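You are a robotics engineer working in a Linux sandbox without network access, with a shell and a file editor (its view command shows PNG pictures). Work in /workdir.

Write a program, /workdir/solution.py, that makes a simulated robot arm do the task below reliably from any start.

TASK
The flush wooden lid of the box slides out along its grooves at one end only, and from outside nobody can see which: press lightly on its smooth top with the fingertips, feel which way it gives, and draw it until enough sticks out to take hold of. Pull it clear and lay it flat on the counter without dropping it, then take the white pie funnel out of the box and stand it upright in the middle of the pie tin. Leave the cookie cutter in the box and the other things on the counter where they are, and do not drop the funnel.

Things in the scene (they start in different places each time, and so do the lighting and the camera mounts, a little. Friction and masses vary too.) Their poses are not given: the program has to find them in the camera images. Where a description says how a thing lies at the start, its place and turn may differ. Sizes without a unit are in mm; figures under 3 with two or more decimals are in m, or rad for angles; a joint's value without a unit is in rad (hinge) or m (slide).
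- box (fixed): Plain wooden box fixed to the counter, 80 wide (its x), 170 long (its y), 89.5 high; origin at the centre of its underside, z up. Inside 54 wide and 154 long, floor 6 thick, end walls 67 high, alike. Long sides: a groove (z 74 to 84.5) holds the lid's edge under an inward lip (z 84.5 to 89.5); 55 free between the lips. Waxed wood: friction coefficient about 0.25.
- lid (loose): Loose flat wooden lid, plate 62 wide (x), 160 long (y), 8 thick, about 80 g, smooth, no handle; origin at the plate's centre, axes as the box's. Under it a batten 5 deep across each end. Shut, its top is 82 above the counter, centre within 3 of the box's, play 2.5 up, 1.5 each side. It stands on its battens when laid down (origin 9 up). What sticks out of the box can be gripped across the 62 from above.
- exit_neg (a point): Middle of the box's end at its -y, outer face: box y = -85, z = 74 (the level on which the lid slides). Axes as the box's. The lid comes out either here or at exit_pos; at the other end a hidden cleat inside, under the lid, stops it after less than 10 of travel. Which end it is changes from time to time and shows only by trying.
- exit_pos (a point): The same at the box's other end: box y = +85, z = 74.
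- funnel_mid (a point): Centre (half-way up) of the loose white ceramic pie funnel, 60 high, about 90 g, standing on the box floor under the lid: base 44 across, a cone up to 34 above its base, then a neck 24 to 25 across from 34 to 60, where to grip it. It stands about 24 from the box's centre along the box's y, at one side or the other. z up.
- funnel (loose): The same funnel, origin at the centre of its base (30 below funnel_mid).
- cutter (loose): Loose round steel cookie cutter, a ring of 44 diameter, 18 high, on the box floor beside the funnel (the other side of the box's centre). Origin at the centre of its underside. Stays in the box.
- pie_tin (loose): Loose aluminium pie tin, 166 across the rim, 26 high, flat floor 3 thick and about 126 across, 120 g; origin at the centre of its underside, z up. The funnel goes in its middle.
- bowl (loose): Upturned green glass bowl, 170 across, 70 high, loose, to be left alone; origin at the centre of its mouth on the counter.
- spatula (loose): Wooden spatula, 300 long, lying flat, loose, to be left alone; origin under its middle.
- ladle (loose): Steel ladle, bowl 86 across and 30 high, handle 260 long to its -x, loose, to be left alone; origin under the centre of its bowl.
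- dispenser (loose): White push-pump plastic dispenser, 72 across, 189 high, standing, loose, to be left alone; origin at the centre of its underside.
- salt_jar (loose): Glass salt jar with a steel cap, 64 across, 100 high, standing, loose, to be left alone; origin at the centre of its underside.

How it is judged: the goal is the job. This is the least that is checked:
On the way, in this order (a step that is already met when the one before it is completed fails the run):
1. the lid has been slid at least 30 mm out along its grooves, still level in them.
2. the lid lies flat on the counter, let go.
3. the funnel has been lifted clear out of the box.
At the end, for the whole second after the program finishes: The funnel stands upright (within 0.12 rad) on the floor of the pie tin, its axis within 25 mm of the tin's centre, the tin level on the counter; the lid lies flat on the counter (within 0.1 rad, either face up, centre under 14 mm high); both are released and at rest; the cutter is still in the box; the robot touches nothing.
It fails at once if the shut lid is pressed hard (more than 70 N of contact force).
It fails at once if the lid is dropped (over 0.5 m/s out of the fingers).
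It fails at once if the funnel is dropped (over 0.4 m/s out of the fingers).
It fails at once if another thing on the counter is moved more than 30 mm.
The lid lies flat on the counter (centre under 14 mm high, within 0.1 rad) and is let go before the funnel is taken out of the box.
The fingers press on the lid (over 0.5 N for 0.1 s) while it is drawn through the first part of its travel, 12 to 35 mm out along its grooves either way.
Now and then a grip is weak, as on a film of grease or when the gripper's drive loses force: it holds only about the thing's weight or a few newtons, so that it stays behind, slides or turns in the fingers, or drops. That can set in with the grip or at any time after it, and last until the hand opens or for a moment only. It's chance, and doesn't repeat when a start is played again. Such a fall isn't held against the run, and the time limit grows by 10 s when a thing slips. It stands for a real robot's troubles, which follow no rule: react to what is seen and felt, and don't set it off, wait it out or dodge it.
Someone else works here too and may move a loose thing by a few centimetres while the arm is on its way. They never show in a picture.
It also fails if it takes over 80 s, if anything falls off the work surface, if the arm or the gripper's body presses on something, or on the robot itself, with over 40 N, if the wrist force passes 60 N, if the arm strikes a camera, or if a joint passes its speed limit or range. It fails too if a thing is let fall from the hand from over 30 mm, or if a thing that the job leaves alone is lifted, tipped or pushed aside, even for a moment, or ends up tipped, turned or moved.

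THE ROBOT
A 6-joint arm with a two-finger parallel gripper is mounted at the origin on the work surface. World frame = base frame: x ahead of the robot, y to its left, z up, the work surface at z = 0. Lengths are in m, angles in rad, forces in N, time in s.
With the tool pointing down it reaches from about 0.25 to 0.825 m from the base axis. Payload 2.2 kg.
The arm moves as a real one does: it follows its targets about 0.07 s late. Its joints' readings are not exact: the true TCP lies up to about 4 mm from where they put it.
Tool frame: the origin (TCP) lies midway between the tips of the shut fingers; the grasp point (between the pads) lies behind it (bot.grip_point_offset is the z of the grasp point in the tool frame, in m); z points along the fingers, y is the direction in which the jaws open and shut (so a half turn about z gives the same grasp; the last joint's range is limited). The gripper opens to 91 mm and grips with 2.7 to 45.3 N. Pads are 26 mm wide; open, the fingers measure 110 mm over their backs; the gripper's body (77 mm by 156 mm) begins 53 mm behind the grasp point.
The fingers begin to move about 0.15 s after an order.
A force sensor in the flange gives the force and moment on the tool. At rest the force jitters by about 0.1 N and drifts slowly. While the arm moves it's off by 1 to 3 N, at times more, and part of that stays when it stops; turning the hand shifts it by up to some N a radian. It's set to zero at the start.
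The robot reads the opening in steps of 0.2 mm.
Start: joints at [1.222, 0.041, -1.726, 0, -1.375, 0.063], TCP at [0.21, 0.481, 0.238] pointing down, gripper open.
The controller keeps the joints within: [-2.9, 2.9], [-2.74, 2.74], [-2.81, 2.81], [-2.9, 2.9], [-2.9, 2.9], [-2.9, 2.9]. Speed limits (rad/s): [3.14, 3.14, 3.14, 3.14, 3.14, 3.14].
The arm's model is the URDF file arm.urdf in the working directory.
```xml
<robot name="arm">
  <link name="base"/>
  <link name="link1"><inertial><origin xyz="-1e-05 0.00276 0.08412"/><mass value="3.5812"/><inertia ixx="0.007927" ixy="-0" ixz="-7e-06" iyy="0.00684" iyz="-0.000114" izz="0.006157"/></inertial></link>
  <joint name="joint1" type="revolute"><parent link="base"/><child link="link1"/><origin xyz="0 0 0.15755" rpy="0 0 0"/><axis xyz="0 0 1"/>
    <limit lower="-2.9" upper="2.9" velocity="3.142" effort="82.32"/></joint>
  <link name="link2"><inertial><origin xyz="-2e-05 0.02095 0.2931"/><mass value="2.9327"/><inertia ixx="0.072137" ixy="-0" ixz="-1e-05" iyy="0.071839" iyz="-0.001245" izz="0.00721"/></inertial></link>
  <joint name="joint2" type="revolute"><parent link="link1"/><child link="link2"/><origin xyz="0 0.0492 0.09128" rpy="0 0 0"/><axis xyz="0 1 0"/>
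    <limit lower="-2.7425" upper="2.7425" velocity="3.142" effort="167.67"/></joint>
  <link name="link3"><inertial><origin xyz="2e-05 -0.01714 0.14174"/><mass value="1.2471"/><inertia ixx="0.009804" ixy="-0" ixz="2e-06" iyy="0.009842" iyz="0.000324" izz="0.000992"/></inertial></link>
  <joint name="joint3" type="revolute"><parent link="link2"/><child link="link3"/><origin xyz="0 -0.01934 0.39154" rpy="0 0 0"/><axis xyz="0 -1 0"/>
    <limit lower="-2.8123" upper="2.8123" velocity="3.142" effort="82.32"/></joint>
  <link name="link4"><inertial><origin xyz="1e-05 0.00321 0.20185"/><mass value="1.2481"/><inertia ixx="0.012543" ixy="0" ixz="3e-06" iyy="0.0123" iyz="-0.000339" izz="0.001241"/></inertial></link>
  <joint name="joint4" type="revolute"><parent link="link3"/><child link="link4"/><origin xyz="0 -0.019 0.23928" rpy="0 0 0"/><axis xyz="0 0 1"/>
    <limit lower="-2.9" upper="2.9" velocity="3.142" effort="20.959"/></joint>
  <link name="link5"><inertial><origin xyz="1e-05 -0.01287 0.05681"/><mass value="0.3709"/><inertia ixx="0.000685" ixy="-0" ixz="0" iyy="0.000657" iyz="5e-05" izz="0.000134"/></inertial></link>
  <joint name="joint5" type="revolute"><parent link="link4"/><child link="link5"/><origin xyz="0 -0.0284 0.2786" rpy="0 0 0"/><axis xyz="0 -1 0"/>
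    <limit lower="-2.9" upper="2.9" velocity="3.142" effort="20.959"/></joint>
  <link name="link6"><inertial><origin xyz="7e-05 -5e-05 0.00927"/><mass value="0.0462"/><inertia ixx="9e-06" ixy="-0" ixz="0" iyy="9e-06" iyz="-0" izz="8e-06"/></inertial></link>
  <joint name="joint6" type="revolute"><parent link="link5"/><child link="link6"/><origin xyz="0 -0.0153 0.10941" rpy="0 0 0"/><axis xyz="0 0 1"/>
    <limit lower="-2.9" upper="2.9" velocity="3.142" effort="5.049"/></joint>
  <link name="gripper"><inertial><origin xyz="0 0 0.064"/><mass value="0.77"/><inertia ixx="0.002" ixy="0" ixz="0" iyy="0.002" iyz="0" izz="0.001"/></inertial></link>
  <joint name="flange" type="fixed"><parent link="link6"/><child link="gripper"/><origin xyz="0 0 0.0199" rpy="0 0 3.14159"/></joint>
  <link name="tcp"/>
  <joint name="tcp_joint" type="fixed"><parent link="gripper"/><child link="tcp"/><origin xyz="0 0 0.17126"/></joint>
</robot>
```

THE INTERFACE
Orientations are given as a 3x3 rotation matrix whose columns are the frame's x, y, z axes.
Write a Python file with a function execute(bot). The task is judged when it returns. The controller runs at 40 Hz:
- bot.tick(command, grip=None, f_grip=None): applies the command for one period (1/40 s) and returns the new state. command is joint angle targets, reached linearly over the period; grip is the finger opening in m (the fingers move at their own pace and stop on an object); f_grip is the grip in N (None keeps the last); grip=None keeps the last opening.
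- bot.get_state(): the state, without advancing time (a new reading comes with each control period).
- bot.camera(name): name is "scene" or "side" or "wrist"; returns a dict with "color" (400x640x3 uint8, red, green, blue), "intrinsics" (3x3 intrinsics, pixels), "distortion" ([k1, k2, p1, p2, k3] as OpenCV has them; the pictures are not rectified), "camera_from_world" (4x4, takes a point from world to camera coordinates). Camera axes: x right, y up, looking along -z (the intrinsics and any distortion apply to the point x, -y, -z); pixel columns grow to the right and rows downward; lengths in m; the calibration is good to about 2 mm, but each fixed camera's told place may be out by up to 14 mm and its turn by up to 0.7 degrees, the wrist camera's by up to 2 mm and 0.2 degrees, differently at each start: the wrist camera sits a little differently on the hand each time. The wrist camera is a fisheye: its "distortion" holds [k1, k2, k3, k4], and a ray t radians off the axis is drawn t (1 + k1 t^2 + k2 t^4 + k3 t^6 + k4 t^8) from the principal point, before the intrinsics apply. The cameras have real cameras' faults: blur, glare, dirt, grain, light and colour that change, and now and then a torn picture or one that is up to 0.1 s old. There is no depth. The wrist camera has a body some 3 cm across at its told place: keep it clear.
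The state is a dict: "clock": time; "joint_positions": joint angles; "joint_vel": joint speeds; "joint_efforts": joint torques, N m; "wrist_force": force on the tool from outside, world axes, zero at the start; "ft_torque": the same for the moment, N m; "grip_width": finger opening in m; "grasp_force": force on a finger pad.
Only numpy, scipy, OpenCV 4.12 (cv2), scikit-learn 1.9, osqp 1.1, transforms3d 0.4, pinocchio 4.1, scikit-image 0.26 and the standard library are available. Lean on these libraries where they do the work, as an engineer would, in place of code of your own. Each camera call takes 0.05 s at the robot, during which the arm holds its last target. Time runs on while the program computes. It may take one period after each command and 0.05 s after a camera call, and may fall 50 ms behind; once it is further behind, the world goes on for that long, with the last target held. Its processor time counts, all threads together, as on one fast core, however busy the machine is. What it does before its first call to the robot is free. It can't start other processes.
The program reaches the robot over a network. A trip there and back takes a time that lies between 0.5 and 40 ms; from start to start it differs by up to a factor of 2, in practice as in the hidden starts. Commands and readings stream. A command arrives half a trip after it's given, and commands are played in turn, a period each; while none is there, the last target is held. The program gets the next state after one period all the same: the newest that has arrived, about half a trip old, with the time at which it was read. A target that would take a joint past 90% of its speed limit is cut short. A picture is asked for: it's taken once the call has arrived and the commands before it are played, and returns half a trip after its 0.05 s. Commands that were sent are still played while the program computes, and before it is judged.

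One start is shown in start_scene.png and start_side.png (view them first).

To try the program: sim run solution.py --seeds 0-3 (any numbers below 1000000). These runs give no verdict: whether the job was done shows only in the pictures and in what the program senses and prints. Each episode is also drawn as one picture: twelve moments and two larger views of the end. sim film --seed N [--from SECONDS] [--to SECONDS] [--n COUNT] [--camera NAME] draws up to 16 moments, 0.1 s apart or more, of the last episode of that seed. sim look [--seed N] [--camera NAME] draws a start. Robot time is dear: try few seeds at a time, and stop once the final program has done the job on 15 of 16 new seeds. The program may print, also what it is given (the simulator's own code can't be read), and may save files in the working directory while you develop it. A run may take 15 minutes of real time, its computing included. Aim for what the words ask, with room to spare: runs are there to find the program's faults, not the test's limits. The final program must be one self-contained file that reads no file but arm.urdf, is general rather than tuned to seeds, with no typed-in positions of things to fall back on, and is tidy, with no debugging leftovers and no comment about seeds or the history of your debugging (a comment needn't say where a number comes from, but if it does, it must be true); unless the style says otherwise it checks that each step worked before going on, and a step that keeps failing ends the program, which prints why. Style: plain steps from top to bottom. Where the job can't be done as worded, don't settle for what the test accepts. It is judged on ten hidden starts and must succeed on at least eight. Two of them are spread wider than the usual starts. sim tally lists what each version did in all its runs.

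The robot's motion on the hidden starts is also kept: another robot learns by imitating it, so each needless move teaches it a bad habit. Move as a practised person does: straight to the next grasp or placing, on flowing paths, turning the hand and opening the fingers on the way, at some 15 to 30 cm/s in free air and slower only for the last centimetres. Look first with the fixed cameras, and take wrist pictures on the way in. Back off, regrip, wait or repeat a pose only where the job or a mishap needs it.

View /workdir/start_scene.png

View /workdir/start_side.png

```bash
cd /workdir; ls -la; sim --help; cat arm.urdf | head -5; nproc; python -V
```

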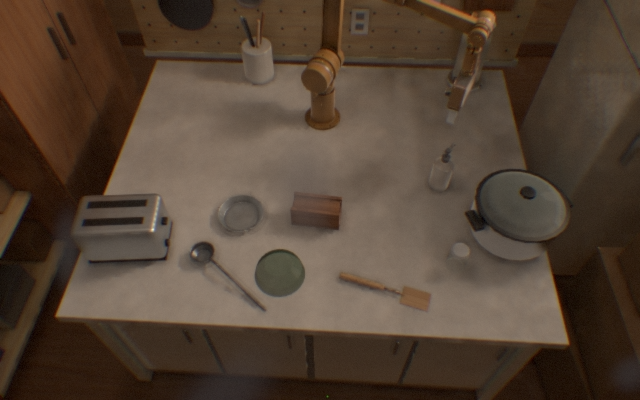

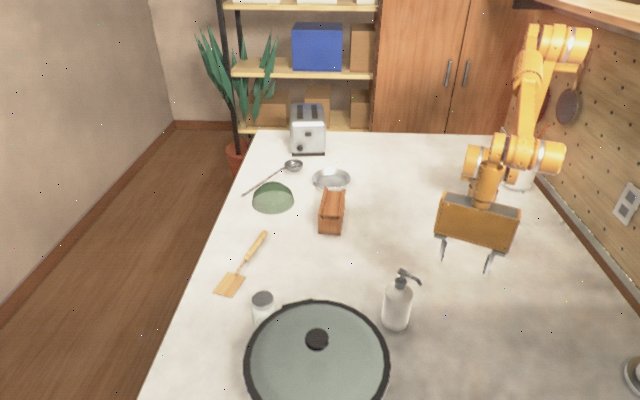

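```text
total 680
drwxr-xr-x  3 agent agent   4096 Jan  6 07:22 .
drwxr-xr-x 23 root  root    4096 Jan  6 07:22 ..
-rw-r--r--  1 agent agent   3023 Jan  1  1970 arm.urdf
drwxr-xr-x  2 agent agent   4096 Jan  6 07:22 pics
-rw-r--r--  1 agent agent 315430 Jan  1  1970 start_scene.png
-rw-r--r--  1 agent agent 359060 Jan  1  1970 start_side.png
usage: sim [-h] {run,look,film,tally} ...

positional arguments:
  {run,look,film,tally}

options:
  -h, --help            show this help message and exit
<robot name="arm">
  <link name="base"/>
  <link name="link1"><inertial><origin xyz="-1e-05 0.00276 0.08412"/><mass value="3.5812"/><inertia ixx="0.007927" ixy="-0" ixz="-7e-06" iyy="0.00684" iyz="-0.000114" izz="0.006157"/></inertial></link>
  <joint name="joint1" type="revolute"><parent link="base"/><child link="link1"/><origin xyz="0 0 0.15755" rpy="0 0 0"/><axis xyz="0 0 1"/>
    <limit lower="-2.9" upper="2.9" velocity="3.142" effort="82.32"/></joint>
4
Python 3.13.15
```

```bash
cd /workdir; for c in run look film tally; do sim $c --help; done; ls pics; for s in 1 2 3; do sim look --seed $s; done; sim look --seed 1 --camera wrist; ls pics
```

```text
usage: sim run [-h] [--seeds SEEDS] [--film] program

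positional arguments:
  program

options:
  -h, --help     show this help message and exit
  --seeds SEEDS
  --film
usage: sim look [-h] [--seed SEED] [--camera CAMERA]

options:
  -h, --help       show this help message and exit
  --seed SEED
  --camera CAMERA
usage: sim film [-h] [--seed SEED] [--from START] [--to STOP] [--n N]
                [--camera CAMERA]

options:
  -h, --help       show this help message and exit
  --seed SEED
  --from START
  --to STOP
  --n N
  --camera CAMERA
usage: sim tally [-h] [program]

positional arguments:
  program

options:
  -h, --help  show this help message and exit
picture: /workdir/pics/look_1.png
picture: /workdir/pics/look_2.png
picture: /workdir/pics/look_3.png
picture: /workdir/pics/look_4.png
look_1.png
look_2.png
look_3.png
look_4.png
```

View /workdir/pics/look_1.png

View /workdir/pics/look_2.png

View /workdir/pics/look_3.png

View /workdir/pics/look_4.png

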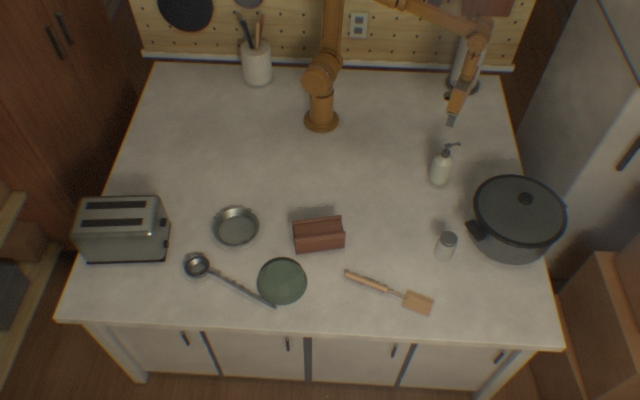

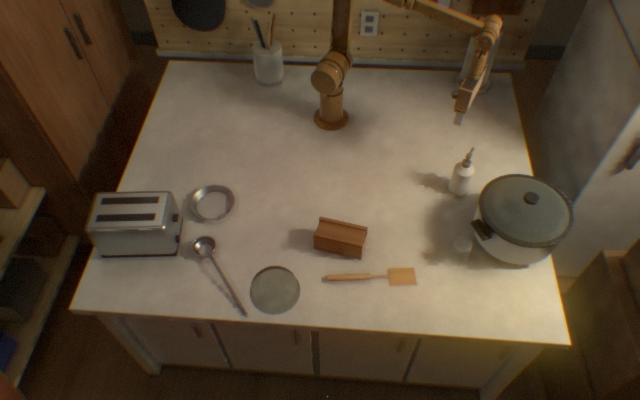

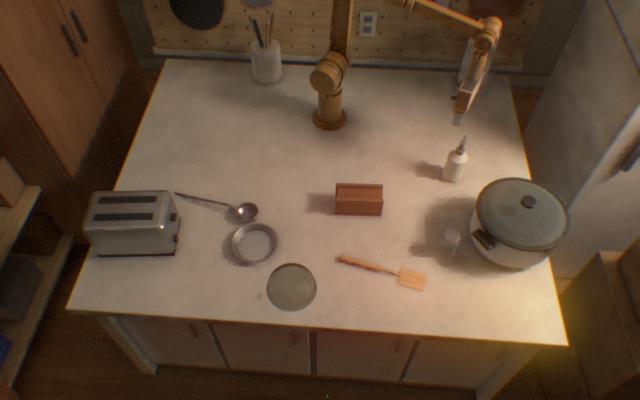

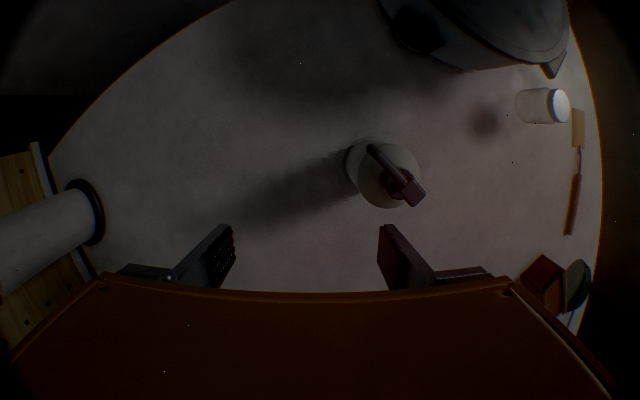

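```bash
cd /workdir; mkdir -p dev data; cat > dev/cap.py <<'E'
import numpy as np, pickle, time, os
def execute(bot):
    d={}
    print(bot.get_state(), bot.grip_point_offset, [a for a in dir(bot) if not a.startswith('_')])
    for n in ['scene','side','wrist']:
        d[n]=[bot.camera(n) for i in range(3)]
    d['state']=bot.get_state()
    np.set_printoptions(precision=4,suppress=True)
    for n in ['scene','side','wrist']:
        c=d[n][0]; print(n,c.keys(),c['intrinsics'],c['distortion'],np.linalg.inv(c['camera_from_world']),sep='\n')
    pickle.dump(d,open('data/cap_%d.pkl'%(time.time()*1000),'wb'))
E
time sim run dev/cap.py --seeds 0-1; ls data pics
```

```text
seed 0: ran (1.9 s)
  peaks (forces smoothed over 0.04 s; joint_speed as a share of its limit): {'wrist_N': 0.02, 'joint_speed': 0.0}
  printed:
    {'clock': 0.0, 'joint_positions': array([ 1.22159759e+00,  4.16298794e-02, -1.72705370e+00,  1.33874567e-04,
           -1.37459132e+00,  6.25935976e-02]), 'joint_vel': array([ 1.42987186e-03, -6.98175282e-04, -2.83724483e-03, -1.36070427e-03,
           -2.31864620e-03,  6.96051244e-05]), 'joint_efforts': array([ 3.60030004e-03, -1.38033724e+01,  1.72623914e+01, -4.61517935e-01,
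           -2.53734635e-02,  1.76676158e-03]), 'wrist_force': array([0., 0., 0.]), 'ft_torque': array([-7.77130044e-05, -1.09344680e-03,  6.61437341e-04]), 'grasp_force': 0.0, 'grip_width': 0.091408} -0.0115 ['IKError', 'camera', 'get_state', 'grip_point_offset', 'tick']
    scene
    dict_keys(['color', 'intrinsics', 'distortion', 'camera_from_world'])
    [[493.2222   0.     314.9444]
     [  0.     493.2222 219.1667]
     [  0.       0.       1.    ]]
    [0.0107 0.     0.     0.     0.    ]
    [[-0.0849 -0.8119  0.5776  1.5556]
     [ 0.9963 -0.0757  0.0401  0.0777]
     [ 0.0112  0.5789  0.8153  1.4881]
     [ 0.      0.      0.      1.    ]]
    side
    dict_keys(['color', 'intrinsics', 'distortion', 'camera_from_world'])
    [[384.2167   0.     321.6667]
     [  0.     384.0944 199.2389]
     [  0.       0.       1.    ]]
    [ 0.0076 -0.0499 -0.0001 -0.0005  0.0331]
    [[-0.998   0.0519 -0.0363  0.5277]
     [-0.0593 -0.5633  0.8241  1.1356]
     [ 0.0223  0.8246  0.5653  0.8507]
     [ 0.      0.      0.      1.    ]]
    wrist
    dict_keys(['color', 'intrinsics', 'distortion', 'camera_from_world'])
    [[265.145   0.    315.96 ]
     [  0.    265.475 198.75 ]
     [  0.      0.      1.   ]]
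    [-0.0184 -0.0012 -0.0013  0.    ]
    [[ 0.9167  0.3871  0.0994  0.2412]
     [-0.3997  0.8873  0.2302  0.5405]
     [ 0.0009 -0.2508  0.9681  0.3892]
     [ 0.      0.      0.      1.    ]]
seed 1: ran (1.86 s)
  peaks (forces smoothed over 0.04 s; joint_speed as a share of its limit): {'wrist_N': 0.02, 'joint_speed': 0.0}
  printed:
    {'clock': 0.0, 'joint_positions': array([ 1.22160051e+00,  4.16325526e-02, -1.72705777e+00,  1.30971115e-04,
           -1.37459050e+00,  6.26013130e-02]), 'joint_vel': array([-0.00043423,  0.00061589, -0.00243966, -0.00035099,  0.00286857,
            0.00242167]), 'joint_efforts': array([ 4.55738437e-03, -1.38091599e+01,  1.72645758e+01, -4.60862496e-01,
           -2.04963747e-02,  4.11135645e-03]), 'wrist_force': array([0., 0., 0.]), 'ft_torque': array([0.01267367, 0.00844863, 0.00477558]), 'grasp_force': 0.0, 'grip_width': 0.091408} -0.0115 ['IKError', 'camera', 'get_state', 'grip_point_offset', 'tick']
    scene
    dict_keys(['color', 'intrinsics', 'distortion', 'camera_from_world'])
    [[493.2222   0.     314.9444]
     [  0.     493.2222 219.1667]
     [  0.       0.       1.    ]]
    [0.0107 0.     0.     0.     0.    ]
    [[-0.061  -0.8114  0.5813  1.5619]
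     [ 0.9981 -0.0554  0.0275  0.0586]
     [ 0.0098  0.5819  0.8132  1.4421]
     [ 0.      0.      0.      1.    ]]
    side
    dict_keys(['color', 'intrinsics', 'distortion', 'camera_from_world'])
    [[384.2167   0.     321.6667]
     [  0.     384.0944 199.2389]
     [  0.       0.       1.    ]]
    [ 0.0076 -0.0499 -0.0001 -0.0005  0.0331]
    [[-0.9995  0.0036 -0.0323  0.5275]
     [-0.0287 -0.5669  0.8233  1.1491]
     [-0.0154  0.8238  0.5667  0.8661]
     [ 0.      0.      0.      1.    ]]
    wrist
    dict_keys(['color', 'intrinsics', 'distortion', 'camera_from_world'])
    [[265.145   0.    315.96 ]
     [  0.    265.475 198.75 ]
     [  0.      0.      1.   ]]
    [-0.0184 -0.0012 -0.0013  0.    ]
    [[ 0.9167  0.3871  0.0994  0.2412]
     [-0.3997  0.8873  0.2302  0.5405]
     [ 0.0009 -0.2508  0.9681  0.3892]
     [ 0.      0.      0.      1.    ]]
2 run
data:
cap_1799220208286.pkl
cap_1799220209642.pkl

pics:
look_1.png
look_2.png
look_3.png
look_4.png

real	0m6.420s
user	0m0.025s
sys	0m0.008s
```

```bash
cd /workdir; rm data/*; sed -i '/print/d; /c=d\[n\]/d' dev/cap.py; python - <<'E'
s=open('dev/cap.py').read()
s=s.replace("    for n in ['scene','side','wrist']:\n    pickle","    pickle").replace("range(3)","range(2)")
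open('dev/cap.py','w').write(s)
E
cat dev/cap.py; sim run dev/cap.py --seeds 0-23 | grep seed | head -3; ls run data | head -40
cat > dev/mont.py <<'E'
import pickle,glob,cv2,numpy as np
fs=sorted(glob.glob('data/cap_*.pkl'))
for cam,sl in [('scene',np.s_[100:340,130:530]),('side',np.s_[110:350,150:550])]:
    ims=[pickle.load(open(f,'rb'))[cam][0]['color'][sl] for f in fs]
    m=np.vstack([np.hstack(ims[i:i+4]) for i in range(0,24,4)])
    cv2.imwrite(f'pics/m_{cam}.png',m[...,::-1])
E
python dev/mont.py
```

```text
import numpy as np, pickle, time, os
def execute(bot):
    d={}
    for n in ['scene','side','wrist']:
        d[n]=[bot.camera(n) for i in range(2)]
    d['state']=bot.get_state()
    pickle.dump(d,open('data/cap_%d.pkl'%(time.time()*1000),'wb'))
seed 0: ran (1.7 s)
seed 1: ran (1.67 s)
seed 2: ran (1.66 s)
data:
cap_1799220221874.pkl
cap_1799220222077.pkl
cap_1799220222829.pkl
cap_1799220223086.pkl
cap_1799220227722.pkl
cap_1799220227998.pkl
cap_1799220228673.pkl
cap_1799220228908.pkl
cap_1799220233456.pkl
cap_1799220233877.pkl
cap_1799220234607.pkl
cap_1799220234667.pkl
cap_1799220239449.pkl
cap_1799220239489.pkl
cap_1799220240337.pkl
cap_1799220240344.pkl
cap_1799220245152.pkl
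cap_1799220245478.pkl
cap_1799220245999.pkl
cap_1799220246049.pkl
cap_1799220250683.pkl
cap_1799220251029.pkl
cap_1799220251499.pkl
cap_1799220251505.pkl
ls: cannot access 'run': No such file or directory
```

View /workdir/pics/m_scene.png

View /workdir/pics/m_side.png

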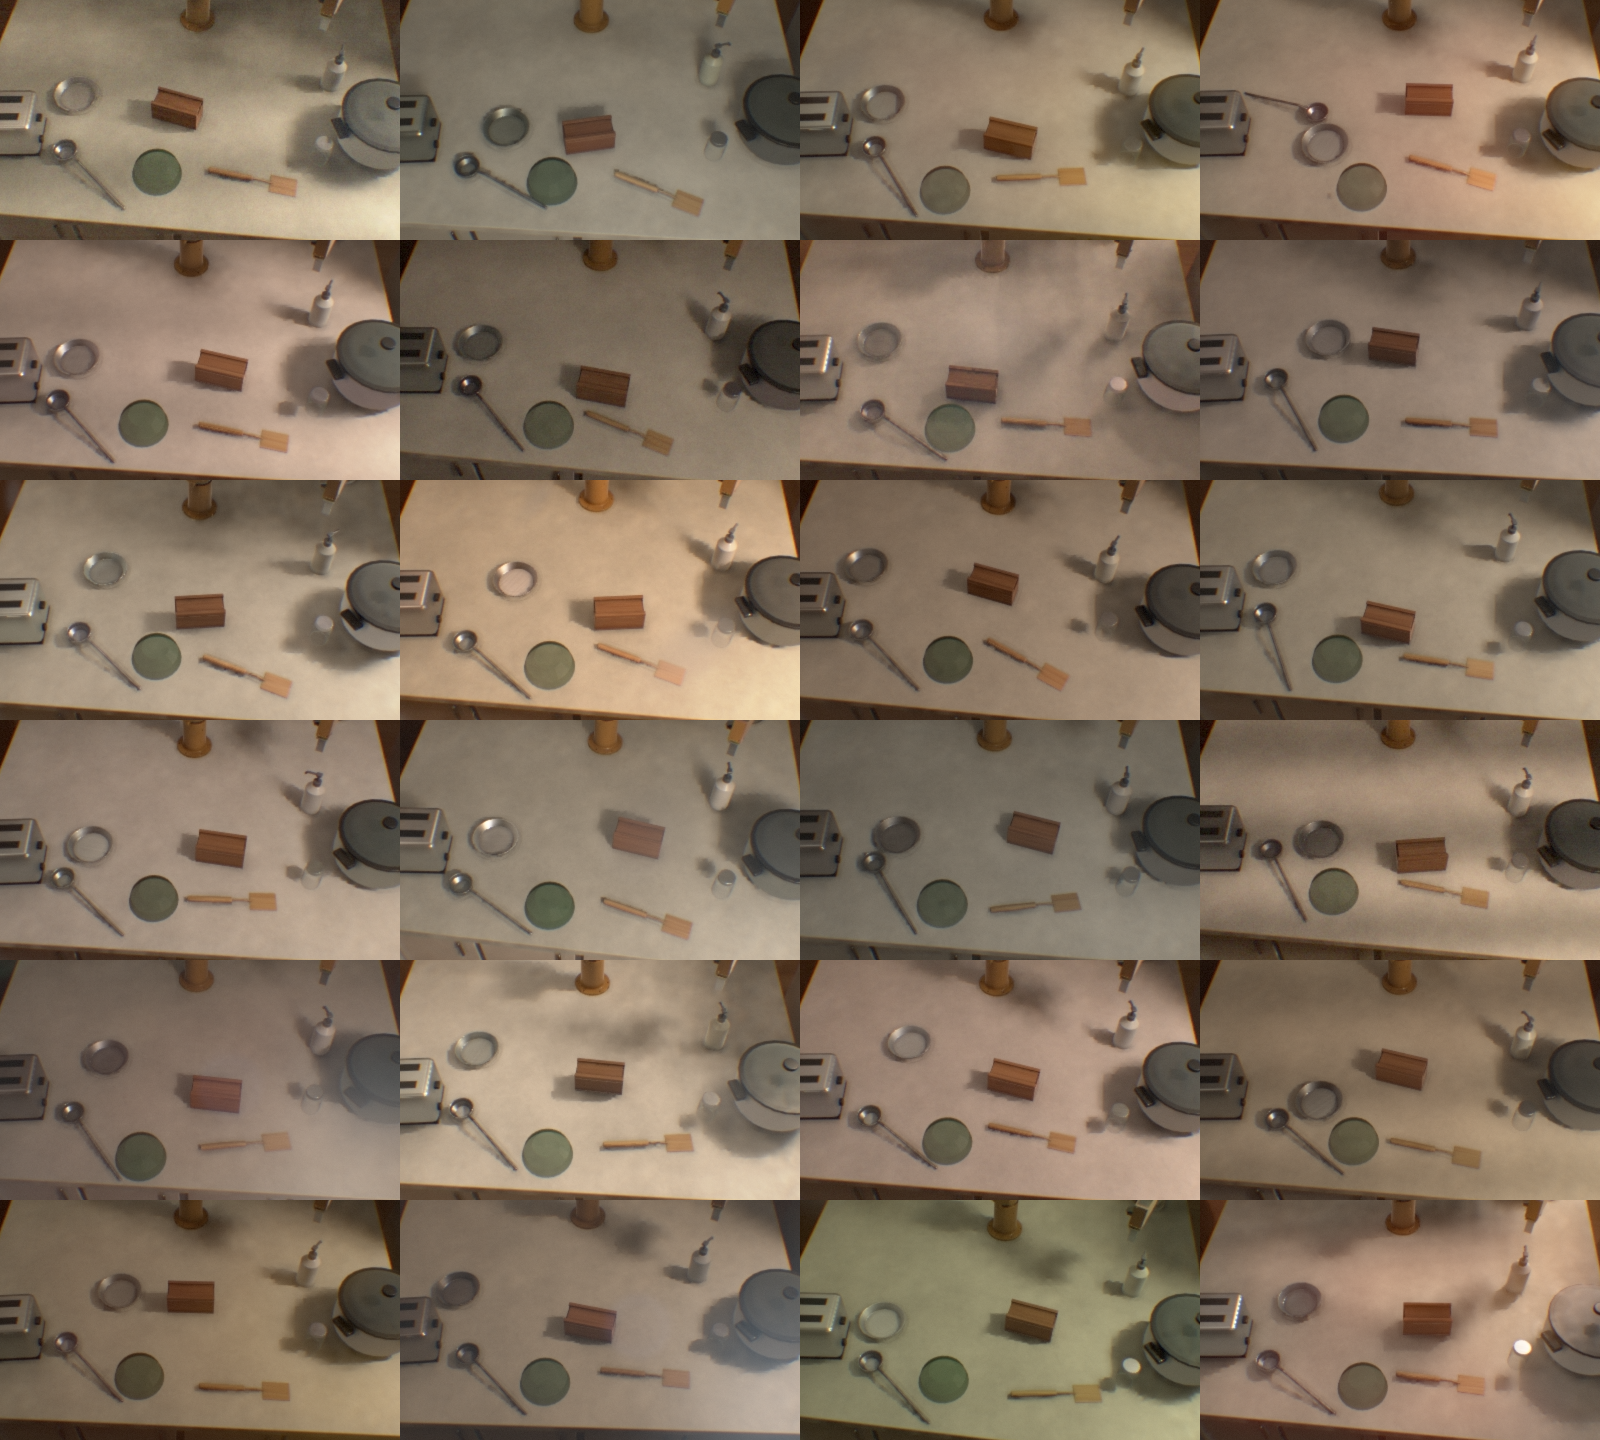

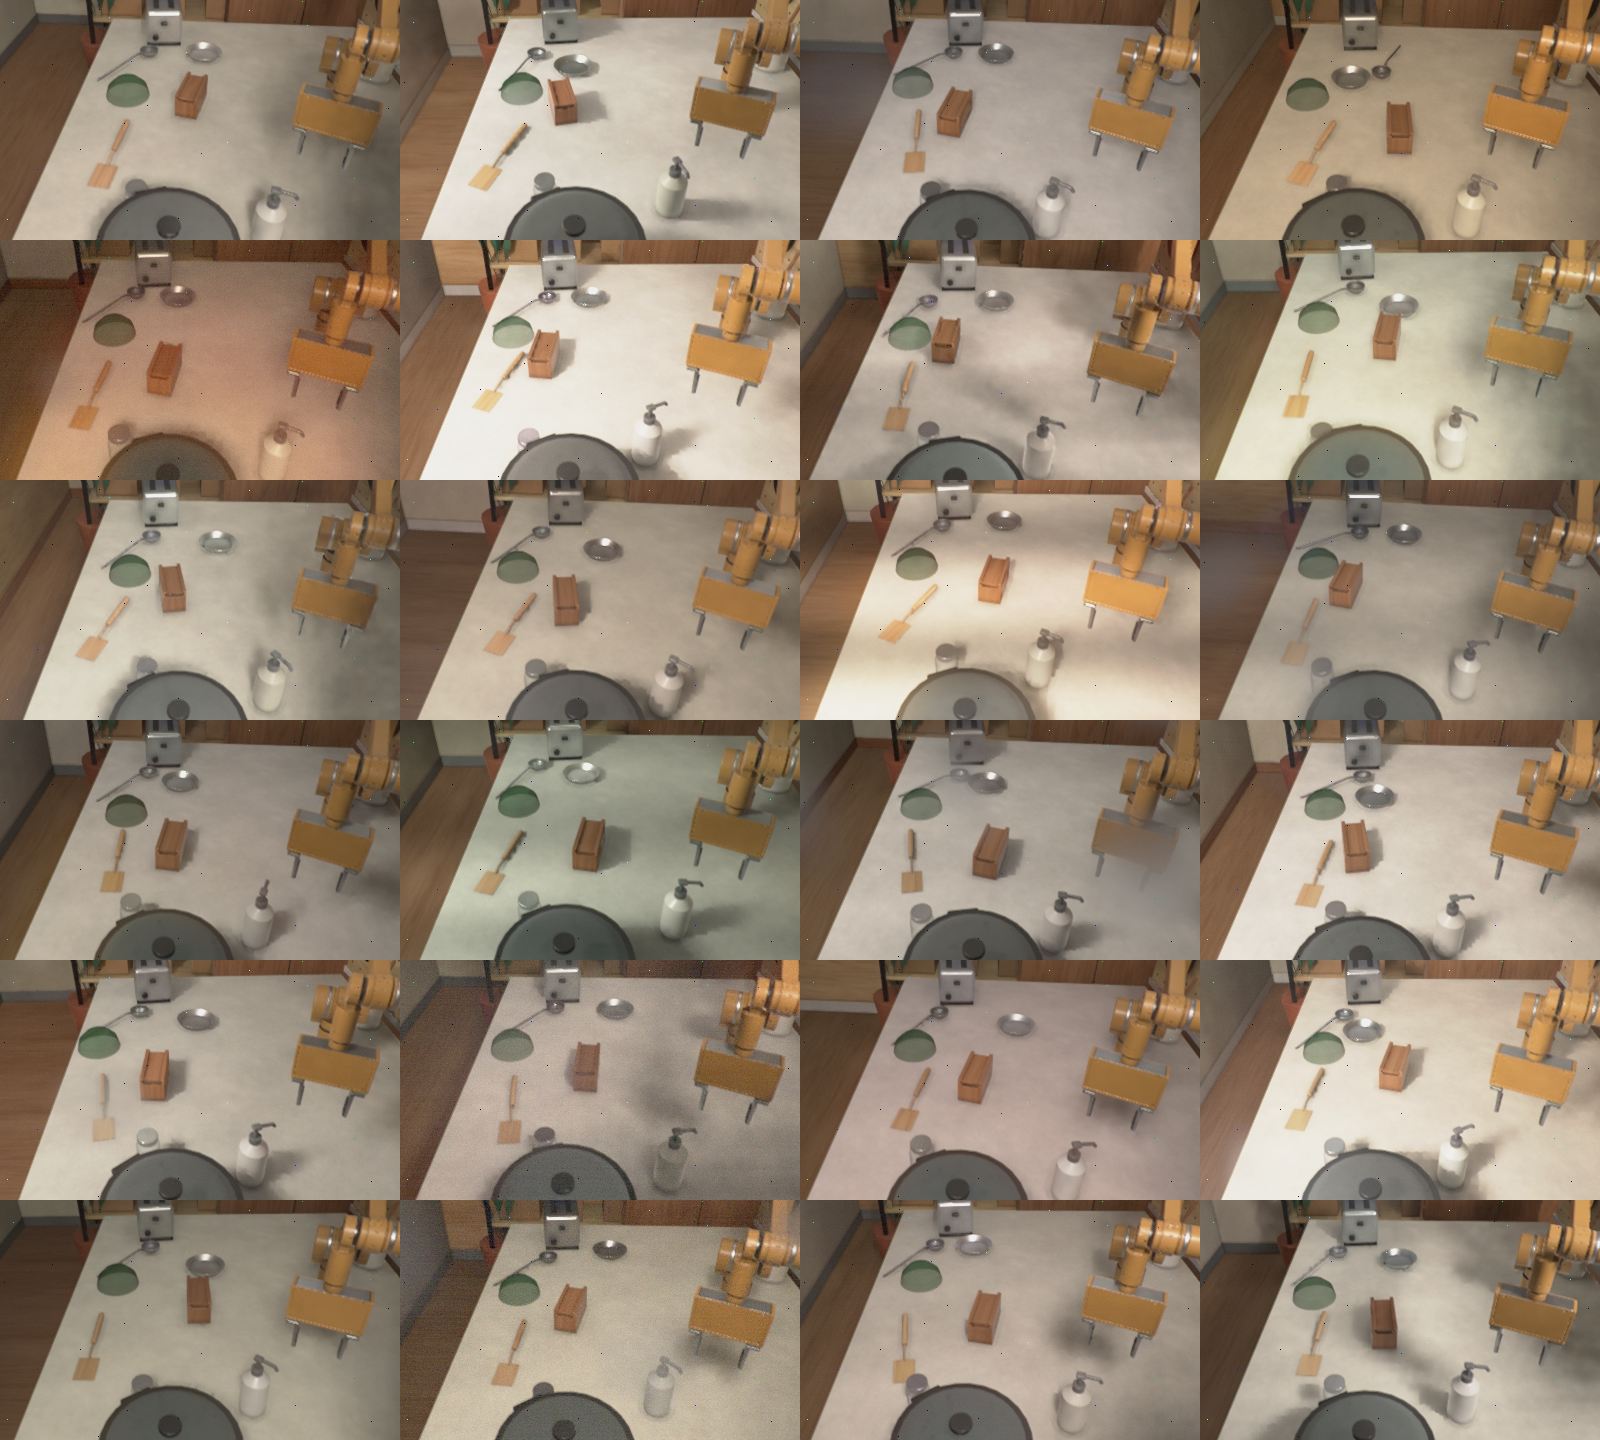

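```bash
cd /workdir; cat > dev/v0.py <<'E'
import numpy as np, cv2, pickle, glob, pinocchio as pin
class View:
    def __init__(s, shot, fisheye=False):
        s.rgb=shot['color']; s.K=np.array(shot['intrinsics'],float); s.D=np.array(shot['distortion'],float)
        s.T=np.diag([1.,-1,-1,1])@shot['camera_from_world']; s.lens=cv2.fisheye if fisheye else cv2
    def plan(s,img,z,corner,cell,n):
        G=np.array([[0,cell,corner[0]],[cell,0,corner[1]],[0,0,z],[0,0,1]])
        H=s.T[:3]@G
        m=s.lens.initUndistortRectifyMap(s.K,s.D,np.linalg.inv(H),np.eye(3),(n[1],n[0]),cv2.CV_32FC1)
        return cv2.remap(img,*m,cv2.INTER_LINEAR)
fs=sorted(glob.glob('data/cap_*.pkl'))
rows=[]
for f in [fs[i] for i in (0,4,6,16,22)]:
    d=pickle.load(open(f,'rb')); r=[]
    for c in ['scene','side']:
        v=View(d[c][0]); p=v.plan(v.rgb,0,(0,-.8),.004,(250,400)); r.append(p)
        L=np.log(cv2.GaussianBlur(p.astype(np.float32),(0,0),1)+8); w=L[...,0]-L[...,1]
        r.append(np.repeat(np.clip((w-np.median(w))*400+100,0,255).astype(np.uint8)[...,None],3,2))
    rows.append(np.hstack(r))
cv2.imwrite('pics/t.png',np.vstack(rows)[...,::-1])
m=pin.buildModelFromUrdf('arm.urdf'); da=m.createData(); pin.framesForwardKinematics(m,da,d['state']['joint_positions'])
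T=da.oMf[m.getFrameId('tcp')].homogeneous; np.set_printoptions(precision=4,suppress=True);print(T)
print(np.linalg.inv(T)@np.linalg.inv(d['wrist'][0]['camera_from_world']))
E
python dev/v0.py
```

View /workdir/pics/t.png

```text
[[ 0.4003  0.9164 -0.0007  0.21  ]
 [ 0.9164 -0.4003 -0.0015  0.4807]
 [-0.0017 -0.     -1.      0.2376]
 [ 0.      0.      0.      1.    ]]
[[ 0.0007  0.9685  0.2491  0.067 ]
 [ 1.     -0.0004 -0.0011  0.0047]
 [-0.0009  0.2491 -0.9685 -0.1517]
 [ 0.      0.      0.      1.    ]]
```

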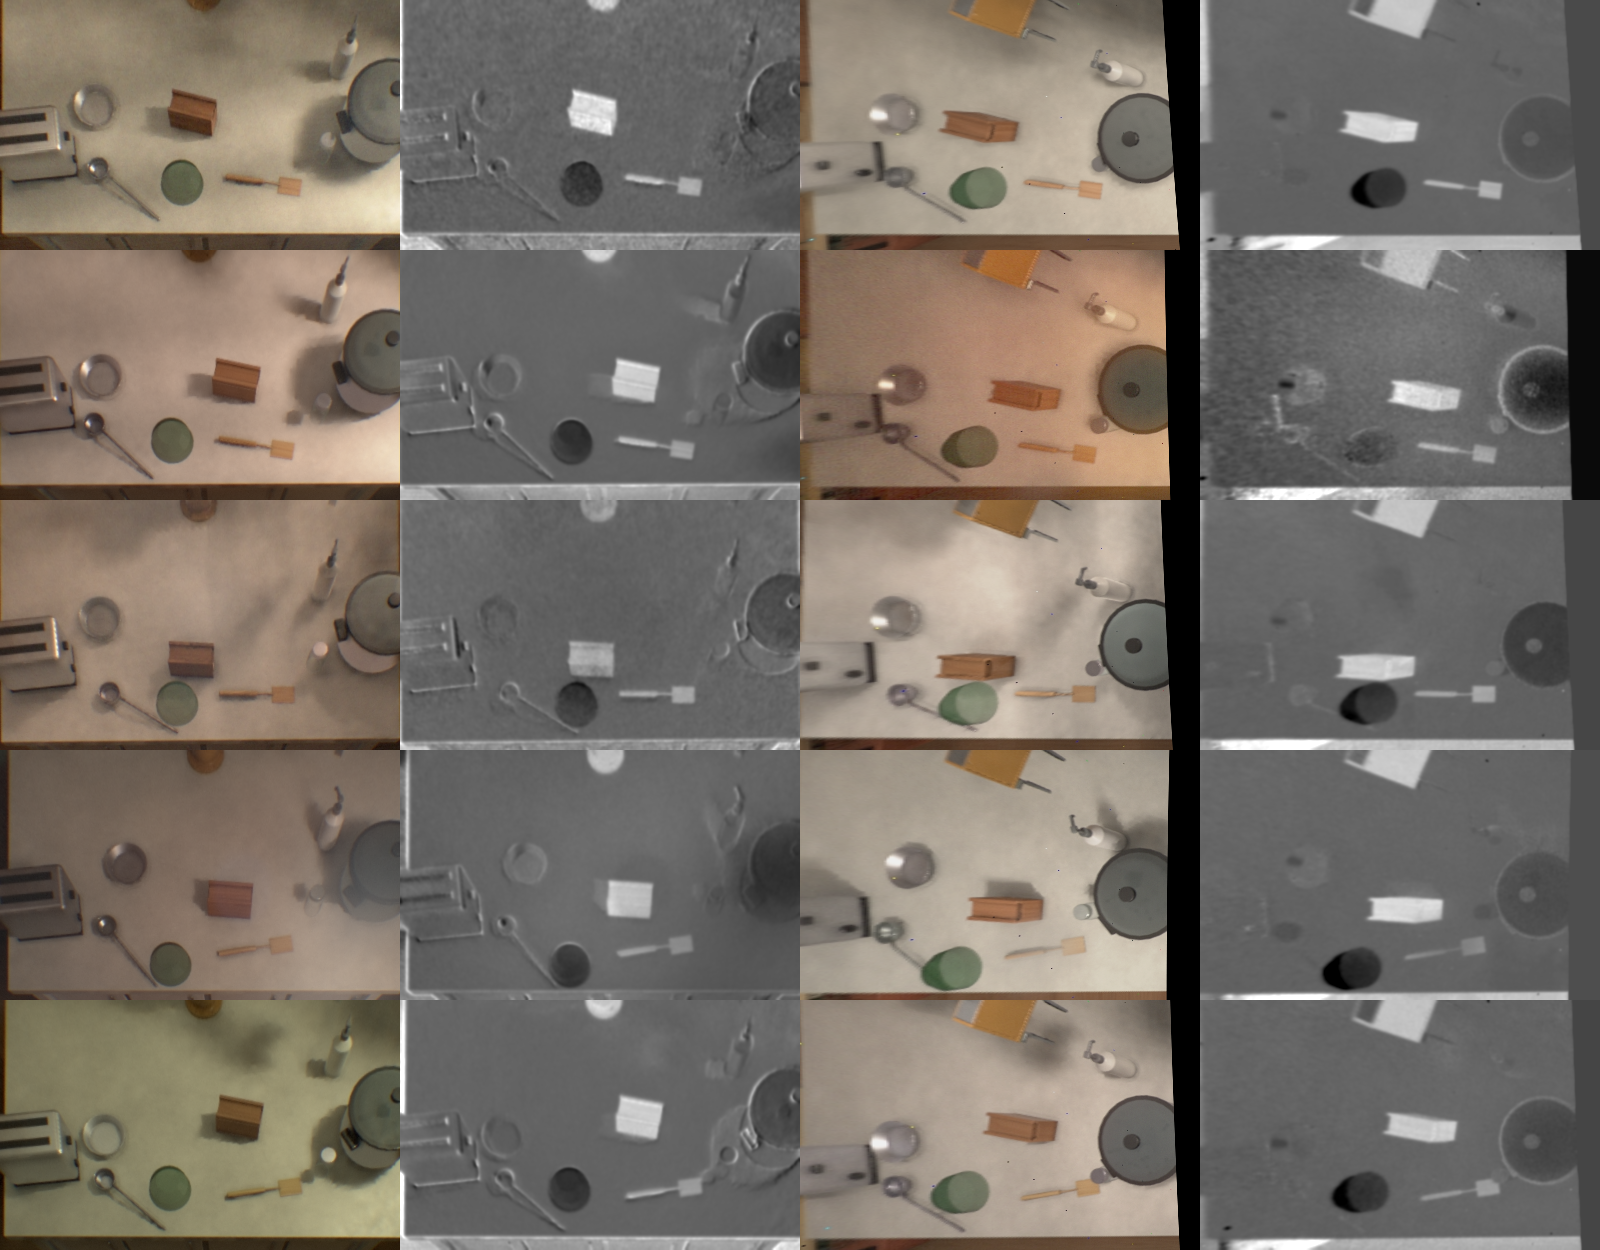

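```bash
cd /workdir; cat > dev/base.py <<'E'
from collections import deque
import cv2
import numpy as np
import pinocchio as pin
from scipy import ndimage
from scipy.optimize import least_squares
from scipy.spatial.transform import Rotation
cv2.setNumThreads(1)
DT=1/40
def turn(yaw):
    c,s=np.cos(yaw),np.sin(yaw)
    return np.array([[c,-s,0],[s,c,0],[0,0,1.]])
def tool_axes(yaw,tilt):
    return Rotation.from_euler("ZYX",[yaw,tilt,np.pi]).as_matrix()
class Arm:
    def __init__(s,bot):
        s.model=pin.buildModelFromUrdf("arm.urdf"); s.data=s.model.createData(); s.tcp=s.model.getFrameId("tcp")
        s.bot=bot; s.state=bot.get_state(); s.q=np.array(s.state["joint_positions"])
        f=s.frame(); s.pose=np.r_[f.translation,np.arctan2(f.rotation[1,0],f.rotation[0,0]),0]
        w=np.hanning(16)[1:-1]; s.w=w/w.sum(); s.recent=deque([s.pose]*14,14); s.grip=None; s.f=None
    def frame(s,q=None):
        pin.framesForwardKinematics(s.model,s.data,np.array(s.state["joint_positions"]) if q is None else q)
        return s.data.oMf[s.tcp].copy()
    def send(s,pose):
        goal=pin.SE3(tool_axes(*pose[3:]),pose[:3])
        for _ in range(3):
            e=pin.log6(s.frame(s.q).actInv(goal)).vector
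            J=pin.computeFrameJacobian(s.model,s.data,s.q,s.tcp)
            s.q=s.q+np.linalg.solve(J.T@J+1e-6*np.eye(6),J.T@e)
        s.pose=pose; s.state=s.bot.tick(s.q,s.grip,s.f)
    def step(s,ref):
        s.recent.append(ref); s.send(s.w@np.array(s.recent))
    def halt(s): s.recent.extend([s.pose]*14)
    def move(s,goal,speed=.28,until=None):
        a=s.recent[-1]; goal=np.array(goal,float)
        n=int(np.ceil(max(np.linalg.norm(goal[:3]-a[:3])/speed,np.abs(goal[3:]-a[3:]).max()/1.6)/DT))
        for r in np.linspace(a,goal,n+1)[1:]:
            s.step(r)
            if until and until(): s.halt(); return True
    def settle(s,n=16):
        for _ in range(n): s.step(s.recent[-1])
class View:
    def __init__(s,shot,fisheye=False):
        s.rgb=shot['color']; s.K=np.array(shot['intrinsics'],float); s.D=np.array(shot['distortion'],float)
        s.T=np.diag([1.,-1,-1,1])@shot['camera_from_world']; s.lens=cv2.fisheye if fisheye else cv2
        s.eye=np.linalg.inv(s.T)[:3,3]
        L=np.log(cv2.GaussianBlur(s.rgb.astype(np.float32),(0,0),.8)+6); s.wood=L[...,0]-L[...,1]; s.light=L.mean(2)
    def project(s,P):
        c=np.reshape(P,(-1,1,3))@s.T[:3,:3].T+s.T[:3,3]
        return s.lens.projectPoints(c,np.zeros(3),np.zeros(3),s.K,s.D)[0].reshape(-1,2)
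    def plan(s,img,z,corner,cell,n):
        G=np.array([[0,cell,corner[0]],[cell,0,corner[1]],[0,0,z],[0,0,1]])
        m=s.lens.initUndistortRectifyMap(s.K,s.D,np.linalg.inv(s.T[:3]@G),np.eye(3),(n[1],n[0]),cv2.CV_32FC1)
        return cv2.remap(img,*m,cv2.INTER_LINEAR,borderMode=cv2.BORDER_REPLICATE)
def rough_box(v):
    w=v.plan(v.wood,.045,(0,-.8),.005,(200,320))
    sc=cv2.blur(w,(16,16))-cv2.blur(w,(50,50))
    sc[:55]=0; sc[165:]=0
    i,j=np.unravel_index(sc.argmax(),sc.shape)
    m=w>(cv2.blur(w,(16,16))[i,j]+np.median(w))/2
    l,_=ndimage.label(m); P=np.argwhere(l==l[i,j])*.005+[0,-.8]
    c,sz,a=cv2.minAreaRect(P.astype(np.float32)); a=(np.radians(a)+np.pi/4)%(np.pi/2)-np.pi/4
    return np.r_[c,a]
E
cat > dev/log.py <<'E'
import pickle,time,os,numpy as np
class Log:
    def __init__(s,bot,tag):
        s.b=bot; s.grip_point_offset=bot.grip_point_offset; s.ticks=[]; s.shots=[]; s.tag=tag; s.st=None
    def get_state(s):
        s.st=s.b.get_state(); return s.st
    def tick(s,q,grip=None,f_grip=None):
        s.st=s.b.tick(q,grip,f_grip); s.ticks.append((np.array(q),grip,f_grip,s.st)); return s.st
    def camera(s,n):
        c=s.b.camera(n); s.shots.append((n,c,s.st)); return c
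    def save(s):
        f='data/%s_%d.pkl'%(s.tag,time.time()*1000%1e9); pickle.dump(dict(ticks=s.ticks,shots=s.shots),open(f,'wb')); print('log',f)
E
cat > dev/e1.py <<'E'
exec(open('dev/base.py').read()); exec(open('dev/log.py').read())
def execute(bot):
    bot=Log(bot,'e1')
    try: run(bot)
    finally: bot.save()
def run(bot):
    a=Arm(bot); v=View(bot.camera('scene')); bot.camera('side'); b=rough_box(v); print(b)
    yaw=b[2]+np.pi/2; ax=turn(b[2])[:,1]
    a.grip=0;a.f=20
    a.move([b[0],b[1]+.1,.235,yaw,0]); a.move([b[0],b[1],.19,yaw,0]); a.settle(); bot.camera('wrist')
    a.move([b[0],b[1],.13,yaw,0]); a.settle(); bot.camera('wrist'); bot.camera('scene')
    f0=a.state['wrist_force'].copy()
    a.move([b[0],b[1],.095,yaw,0],.1)
    print(a.move([b[0],b[1],.07,yaw,0],.01,lambda:a.state['wrist_force'][2]-f0[2]>4),a.pose)
    a.settle(10); bot.camera('wrist')
    def drag(v,n):
        for i in range(n):
            p=a.pose.copy(); p[:3]+=ax*v*DT; p[2]+=np.clip(1e-5*(a.state['wrist_force'][2]-f0[2]-8),-2e-4,2e-4); a.send(p)
    drag(0,20); drag(.03,50); drag(0,10); bot.camera('wrist'); drag(-.03,110); drag(0,10); bot.camera('wrist'); a.halt()
    p=a.pose.copy(); p[2]=.16; a.grip=.09; a.move(p,.1); a.settle(); bot.camera('wrist'); bot.camera('scene'); bot.camera('side')
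E
sim run dev/e1.py --seeds 0-1; python -c "import matplotlib; print(matplotlib.__version__)"
```

```text
seed 0: ran (17.21 s)
  peaks (forces smoothed over 0.04 s; joint_speed as a share of its limit): {'wrist_N': 1.41, 'joint_speed': 0.44}
  printed:
    [ 0.2375     -0.78250003  0.        ]
    None [ 0.2375     -0.78250003  0.071625    1.57079633  0.        ]
    log data/e1_220467702.pkl
seed 1: ran (17.15 s)
  peaks (forces smoothed over 0.04 s; joint_speed as a share of its limit): {'wrist_N': 1.43, 'joint_speed': 0.43}
  printed:
    [ 0.25749999 -0.77999997  0.        ]
    None [ 0.25749999 -0.77999997  0.071625    1.57079633  0.        ]
    log data/e1_220469085.pkl
seed 0 drawn, picture: /workdir/pics/film_28_0.png
seed 1 drawn, picture: /workdir/pics/film_28_1.png
2 run
Traceback (most recent call last):
  File "<string>", line 1, in <module>
    import matplotlib; print(matplotlib.__version__)
    ^^^^^^^^^^^^^^^^^
ModuleNotFoundError: No module named 'matplotlib'
```

```bash
cd /workdir; rm -f data/e1_*; python - <<'E'
s=open('dev/base.py').read()
s=s[:s.index('def rough_box')]
s+='''
CELL=.005; CORNER=np.array([0,-.85]); SHAPE=(190,340)
GRID=np.stack(np.indices(SHAPE),-1)*CELL+CORNER
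RADIUS=np.linalg.norm(GRID,axis=2); REACH=(RADIUS>.25)&(RADIUS<.82)
def rough_box(views):
    scores=[]
    for v in views:
        w=v.plan(v.wood,.045,CORNER,CELL,SHAPE)
        w=ndimage.white_tophat(cv2.blur(w,(3,3)),(45,45))
        scores.append(cv2.blur(ndimage.grey_opening(w,(11,11)),(17,17)))
    sc=np.minimum(*[ndimage.maximum_filter(s,7) for s in scores])+.2*scores[0]
    return GRID[np.unravel_index((sc*REACH).argmax(),SHAPE)]

# blocks: (low corner, high corner)
BOX=np.array([[[-40,-85,0],[40,85,67]],[[-40,-85,0],[-27.5,85,89.5]],[[27.5,-85,0],[40,85,89.5]]])/1000
LID=np.array([[[-31,-80,74],[31,80,82]]])/1000
def hits(blocks,eye,pts):
    d=(pts-eye)[:,None,None]+1e-12
    t=(blocks-eye)/d
    return (t.min(2).max(2)<t.max(2).min(2)).any(1)
def outline(blocks,eye,gap=.008):
    P=[];N=[]
    for b in blocks:
        for k in range(3):
            i,j=(k+1)%3,(k+2)%3
            for a in (0,1):
                for c in (0,1):
                    if ((eye[i]-b[a,i])*(2*a-1)>0)==((eye[j]-b[c,j])*(2*c-1)>0): continue
                    t=np.arange(b[0,k]+gap/2,b[1,k],gap); p=np.zeros((len(t),3)); p[:,k]=t;p[:,i]=b[a,i];p[:,j]=b[c,j]
                    n=np.cross(p-eye,np.eye(3)[k]); n/=np.linalg.norm(n,axis=1,keepdims=True)
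                    P.append(p);N.append(n*np.sign(np.sum(n*(p-b.mean(0)),1))[:,None])
    P=np.vstack(P);N=np.vstack(N); keep=~hits(blocks,eye,P+.002*N)
    return P[keep],N[keep]
def place(pose,P): return P@turn(pose[2]).T+[pose[0],pose[1],0]
def sample(img,px): return ndimage.map_coordinates(img,[px[...,1],px[...,0]],order=1,mode='nearest')
def fit_outline(v,blocks,pose,ranges):
    pose=np.array(pose,float)
    for r in ranges:
        P,N=outline(blocks,(v.eye-[*pose[:2],0])@turn(pose[2]))
        px=v.project(place(pose,P)); n=v.project(place(pose,P+.001*N))-px; n/=np.linalg.norm(n,axis=1,keepdims=True)
        t=np.arange(-r,r+.1,.5)
        prof=sample(v.wood,px[:,None]+t[:,None]*n[:,None])
        fall=-ndimage.gaussian_filter1d(prof,2,axis=1,order=1)
        off=t[fall.argmax(1)]; w=fall.max(1); w=np.clip(w/np.percentile(w,70),0,1)
        J=np.stack([np.sum((v.project(place(pose+1e-4*e,P))-px)*n,1)/1e-4 for e in np.eye(3)],1)
        s=least_squares(lambda d:w*(J@d-off),np.zeros(3),lambda d:w[:,None]*J,loss='cauchy',f_scale=max(r/5,.7),x_scale=[1,1,10],max_nfev=15)
        pose+=s.x
    good=np.mean((np.abs(J@s.x-off)<1.5)&(w>.3))
    return pose,good,px
def find_box(views):
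    xy=rough_box(views); B=np.vstack([BOX,LID])
    best=max((fit_outline(views[0],B,[*xy,a],(12,6)) for a in (-.7,0,.7,1.5)),key=lambda r:r[1])
    return [fit_outline(v,B,best[0],(12,6,4)) for v in views]
'''
open('dev/base.py','w').write(s)
E
cat > dev/t1.py <<'E'
exec(open('dev/base.py').read())
import glob,pickle,time
np.set_printoptions(precision=3,suppress=True)
for f in sorted(glob.glob('data/cap_*.pkl')):
    d=pickle.load(open(f,'rb')); t=time.process_time(); vs=[View(d[c][0]) for c in ('scene','side')]
    r=find_box(vs); print(rough_box(vs),r[0][0],round(r[0][1],2),r[1][0],round(r[1][1],2),round(time.process_time()-t,3))
E
OMP_NUM_THREADS=1 python dev/t1.py
```

```text
[0.505 0.01 ] [ 0.484 -0.027 -0.251] 0.99 [ 0.507 -0.019 -0.218] 0.88 0.088
[ 0.62  -0.005] [0.623 0.026 0.223] 0.98 [0.607 0.019 0.18 ] 0.61 0.081
[0.65  0.055] [ 0.639  0.091 -0.189] 0.98 [ 0.658  0.091 -0.177] 0.86 0.079
[0.48  0.095] [0.471 0.13  0.037] 0.91 [0.464 0.126 0.024] 1.0 0.083
[0.555 0.125] [ 0.555  0.14  -0.199] 0.99 [ 0.577  0.153 -0.188] 0.98 0.081
[0.65  0.055] [ 0.66   0.05  -0.102] 1.0 [ 0.668  0.067 -0.093] 0.67 0.08
[ 0.645 -0.07 ] [ 0.664 -0.031 -0.035] 1.0 [ 0.657 -0.029 -0.055] 0.98 0.08
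[0.495 0.025] [ 0.487  0.02  -0.105] 0.96 [ 0.516  0.012 -0.086] 0.84 0.084
[0.585 0.005] [0.599 0.029 0.127] 0.87 [0.57  0.012 0.113] 0.96 0.088
[0.595 0.135] [0.598 0.133 0.135] 1.0 [0.607 0.153 0.127] 0.89 0.086
[ 0.475 -0.005] [ 0.457  0.006 -0.241] 0.93 [ 0.49   0.013 -0.221] 0.99 0.084
[0.685 0.035] [ 0.68   0.036 -0.158] 0.96 [ 0.674  0.043 -0.16 ] 0.94 0.082
[0.55 0.1 ] [ 0.569  0.128 -0.13 ] 0.95 [ 0.567  0.121 -0.078] 0.64 0.102
[0.545 0.13 ] [ 0.536  0.164 -0.142] 0.99 [ 0.529  0.167 -0.134] 0.93 0.081
[0.505 0.21 ] [ 0.514  0.182 -0.219] 0.91 [ 0.509  0.179 -0.179] 0.53 0.087
[0.645 0.12 ] [0.626 0.138 0.177] 0.88 [0.639 0.122 0.173] 0.97 0.083
[0.61  0.115] [ 0.628  0.116 -0.075] 1.0 [ 0.631  0.084 -0.061] 0.99 0.083
[0.51  0.015] [ 0.532  0.051 -0.051] 0.93 [ 0.524  0.038 -0.053] 0.98 0.08
[0.55  0.125] [ 0.516  0.098 -0.203] 0.97 [ 0.554  0.098 -0.204] 0.99 0.084
[0.515 0.03 ] [ 0.513  0.058 -0.21 ] 0.93 [ 0.502  0.066 -0.16 ] 0.55 0.087
[ 0.465 -0.01 ] [0.473 0.018 0.004] 0.96 [0.48  0.012 0.01 ] 0.98 0.09
[0.555 0.015] [ 0.578  0.03  -0.175] 0.99 [ 0.567  0.039 -0.18 ] 0.81 0.09
[0.515 0.175] [ 0.502  0.151 -0.194] 0.98 [ 0.51   0.137 -0.151] 0.64 0.089
[0.51 0.11] [0.514 0.139 0.057] 0.98 [0.524 0.128 0.052] 0.91 0.081
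```

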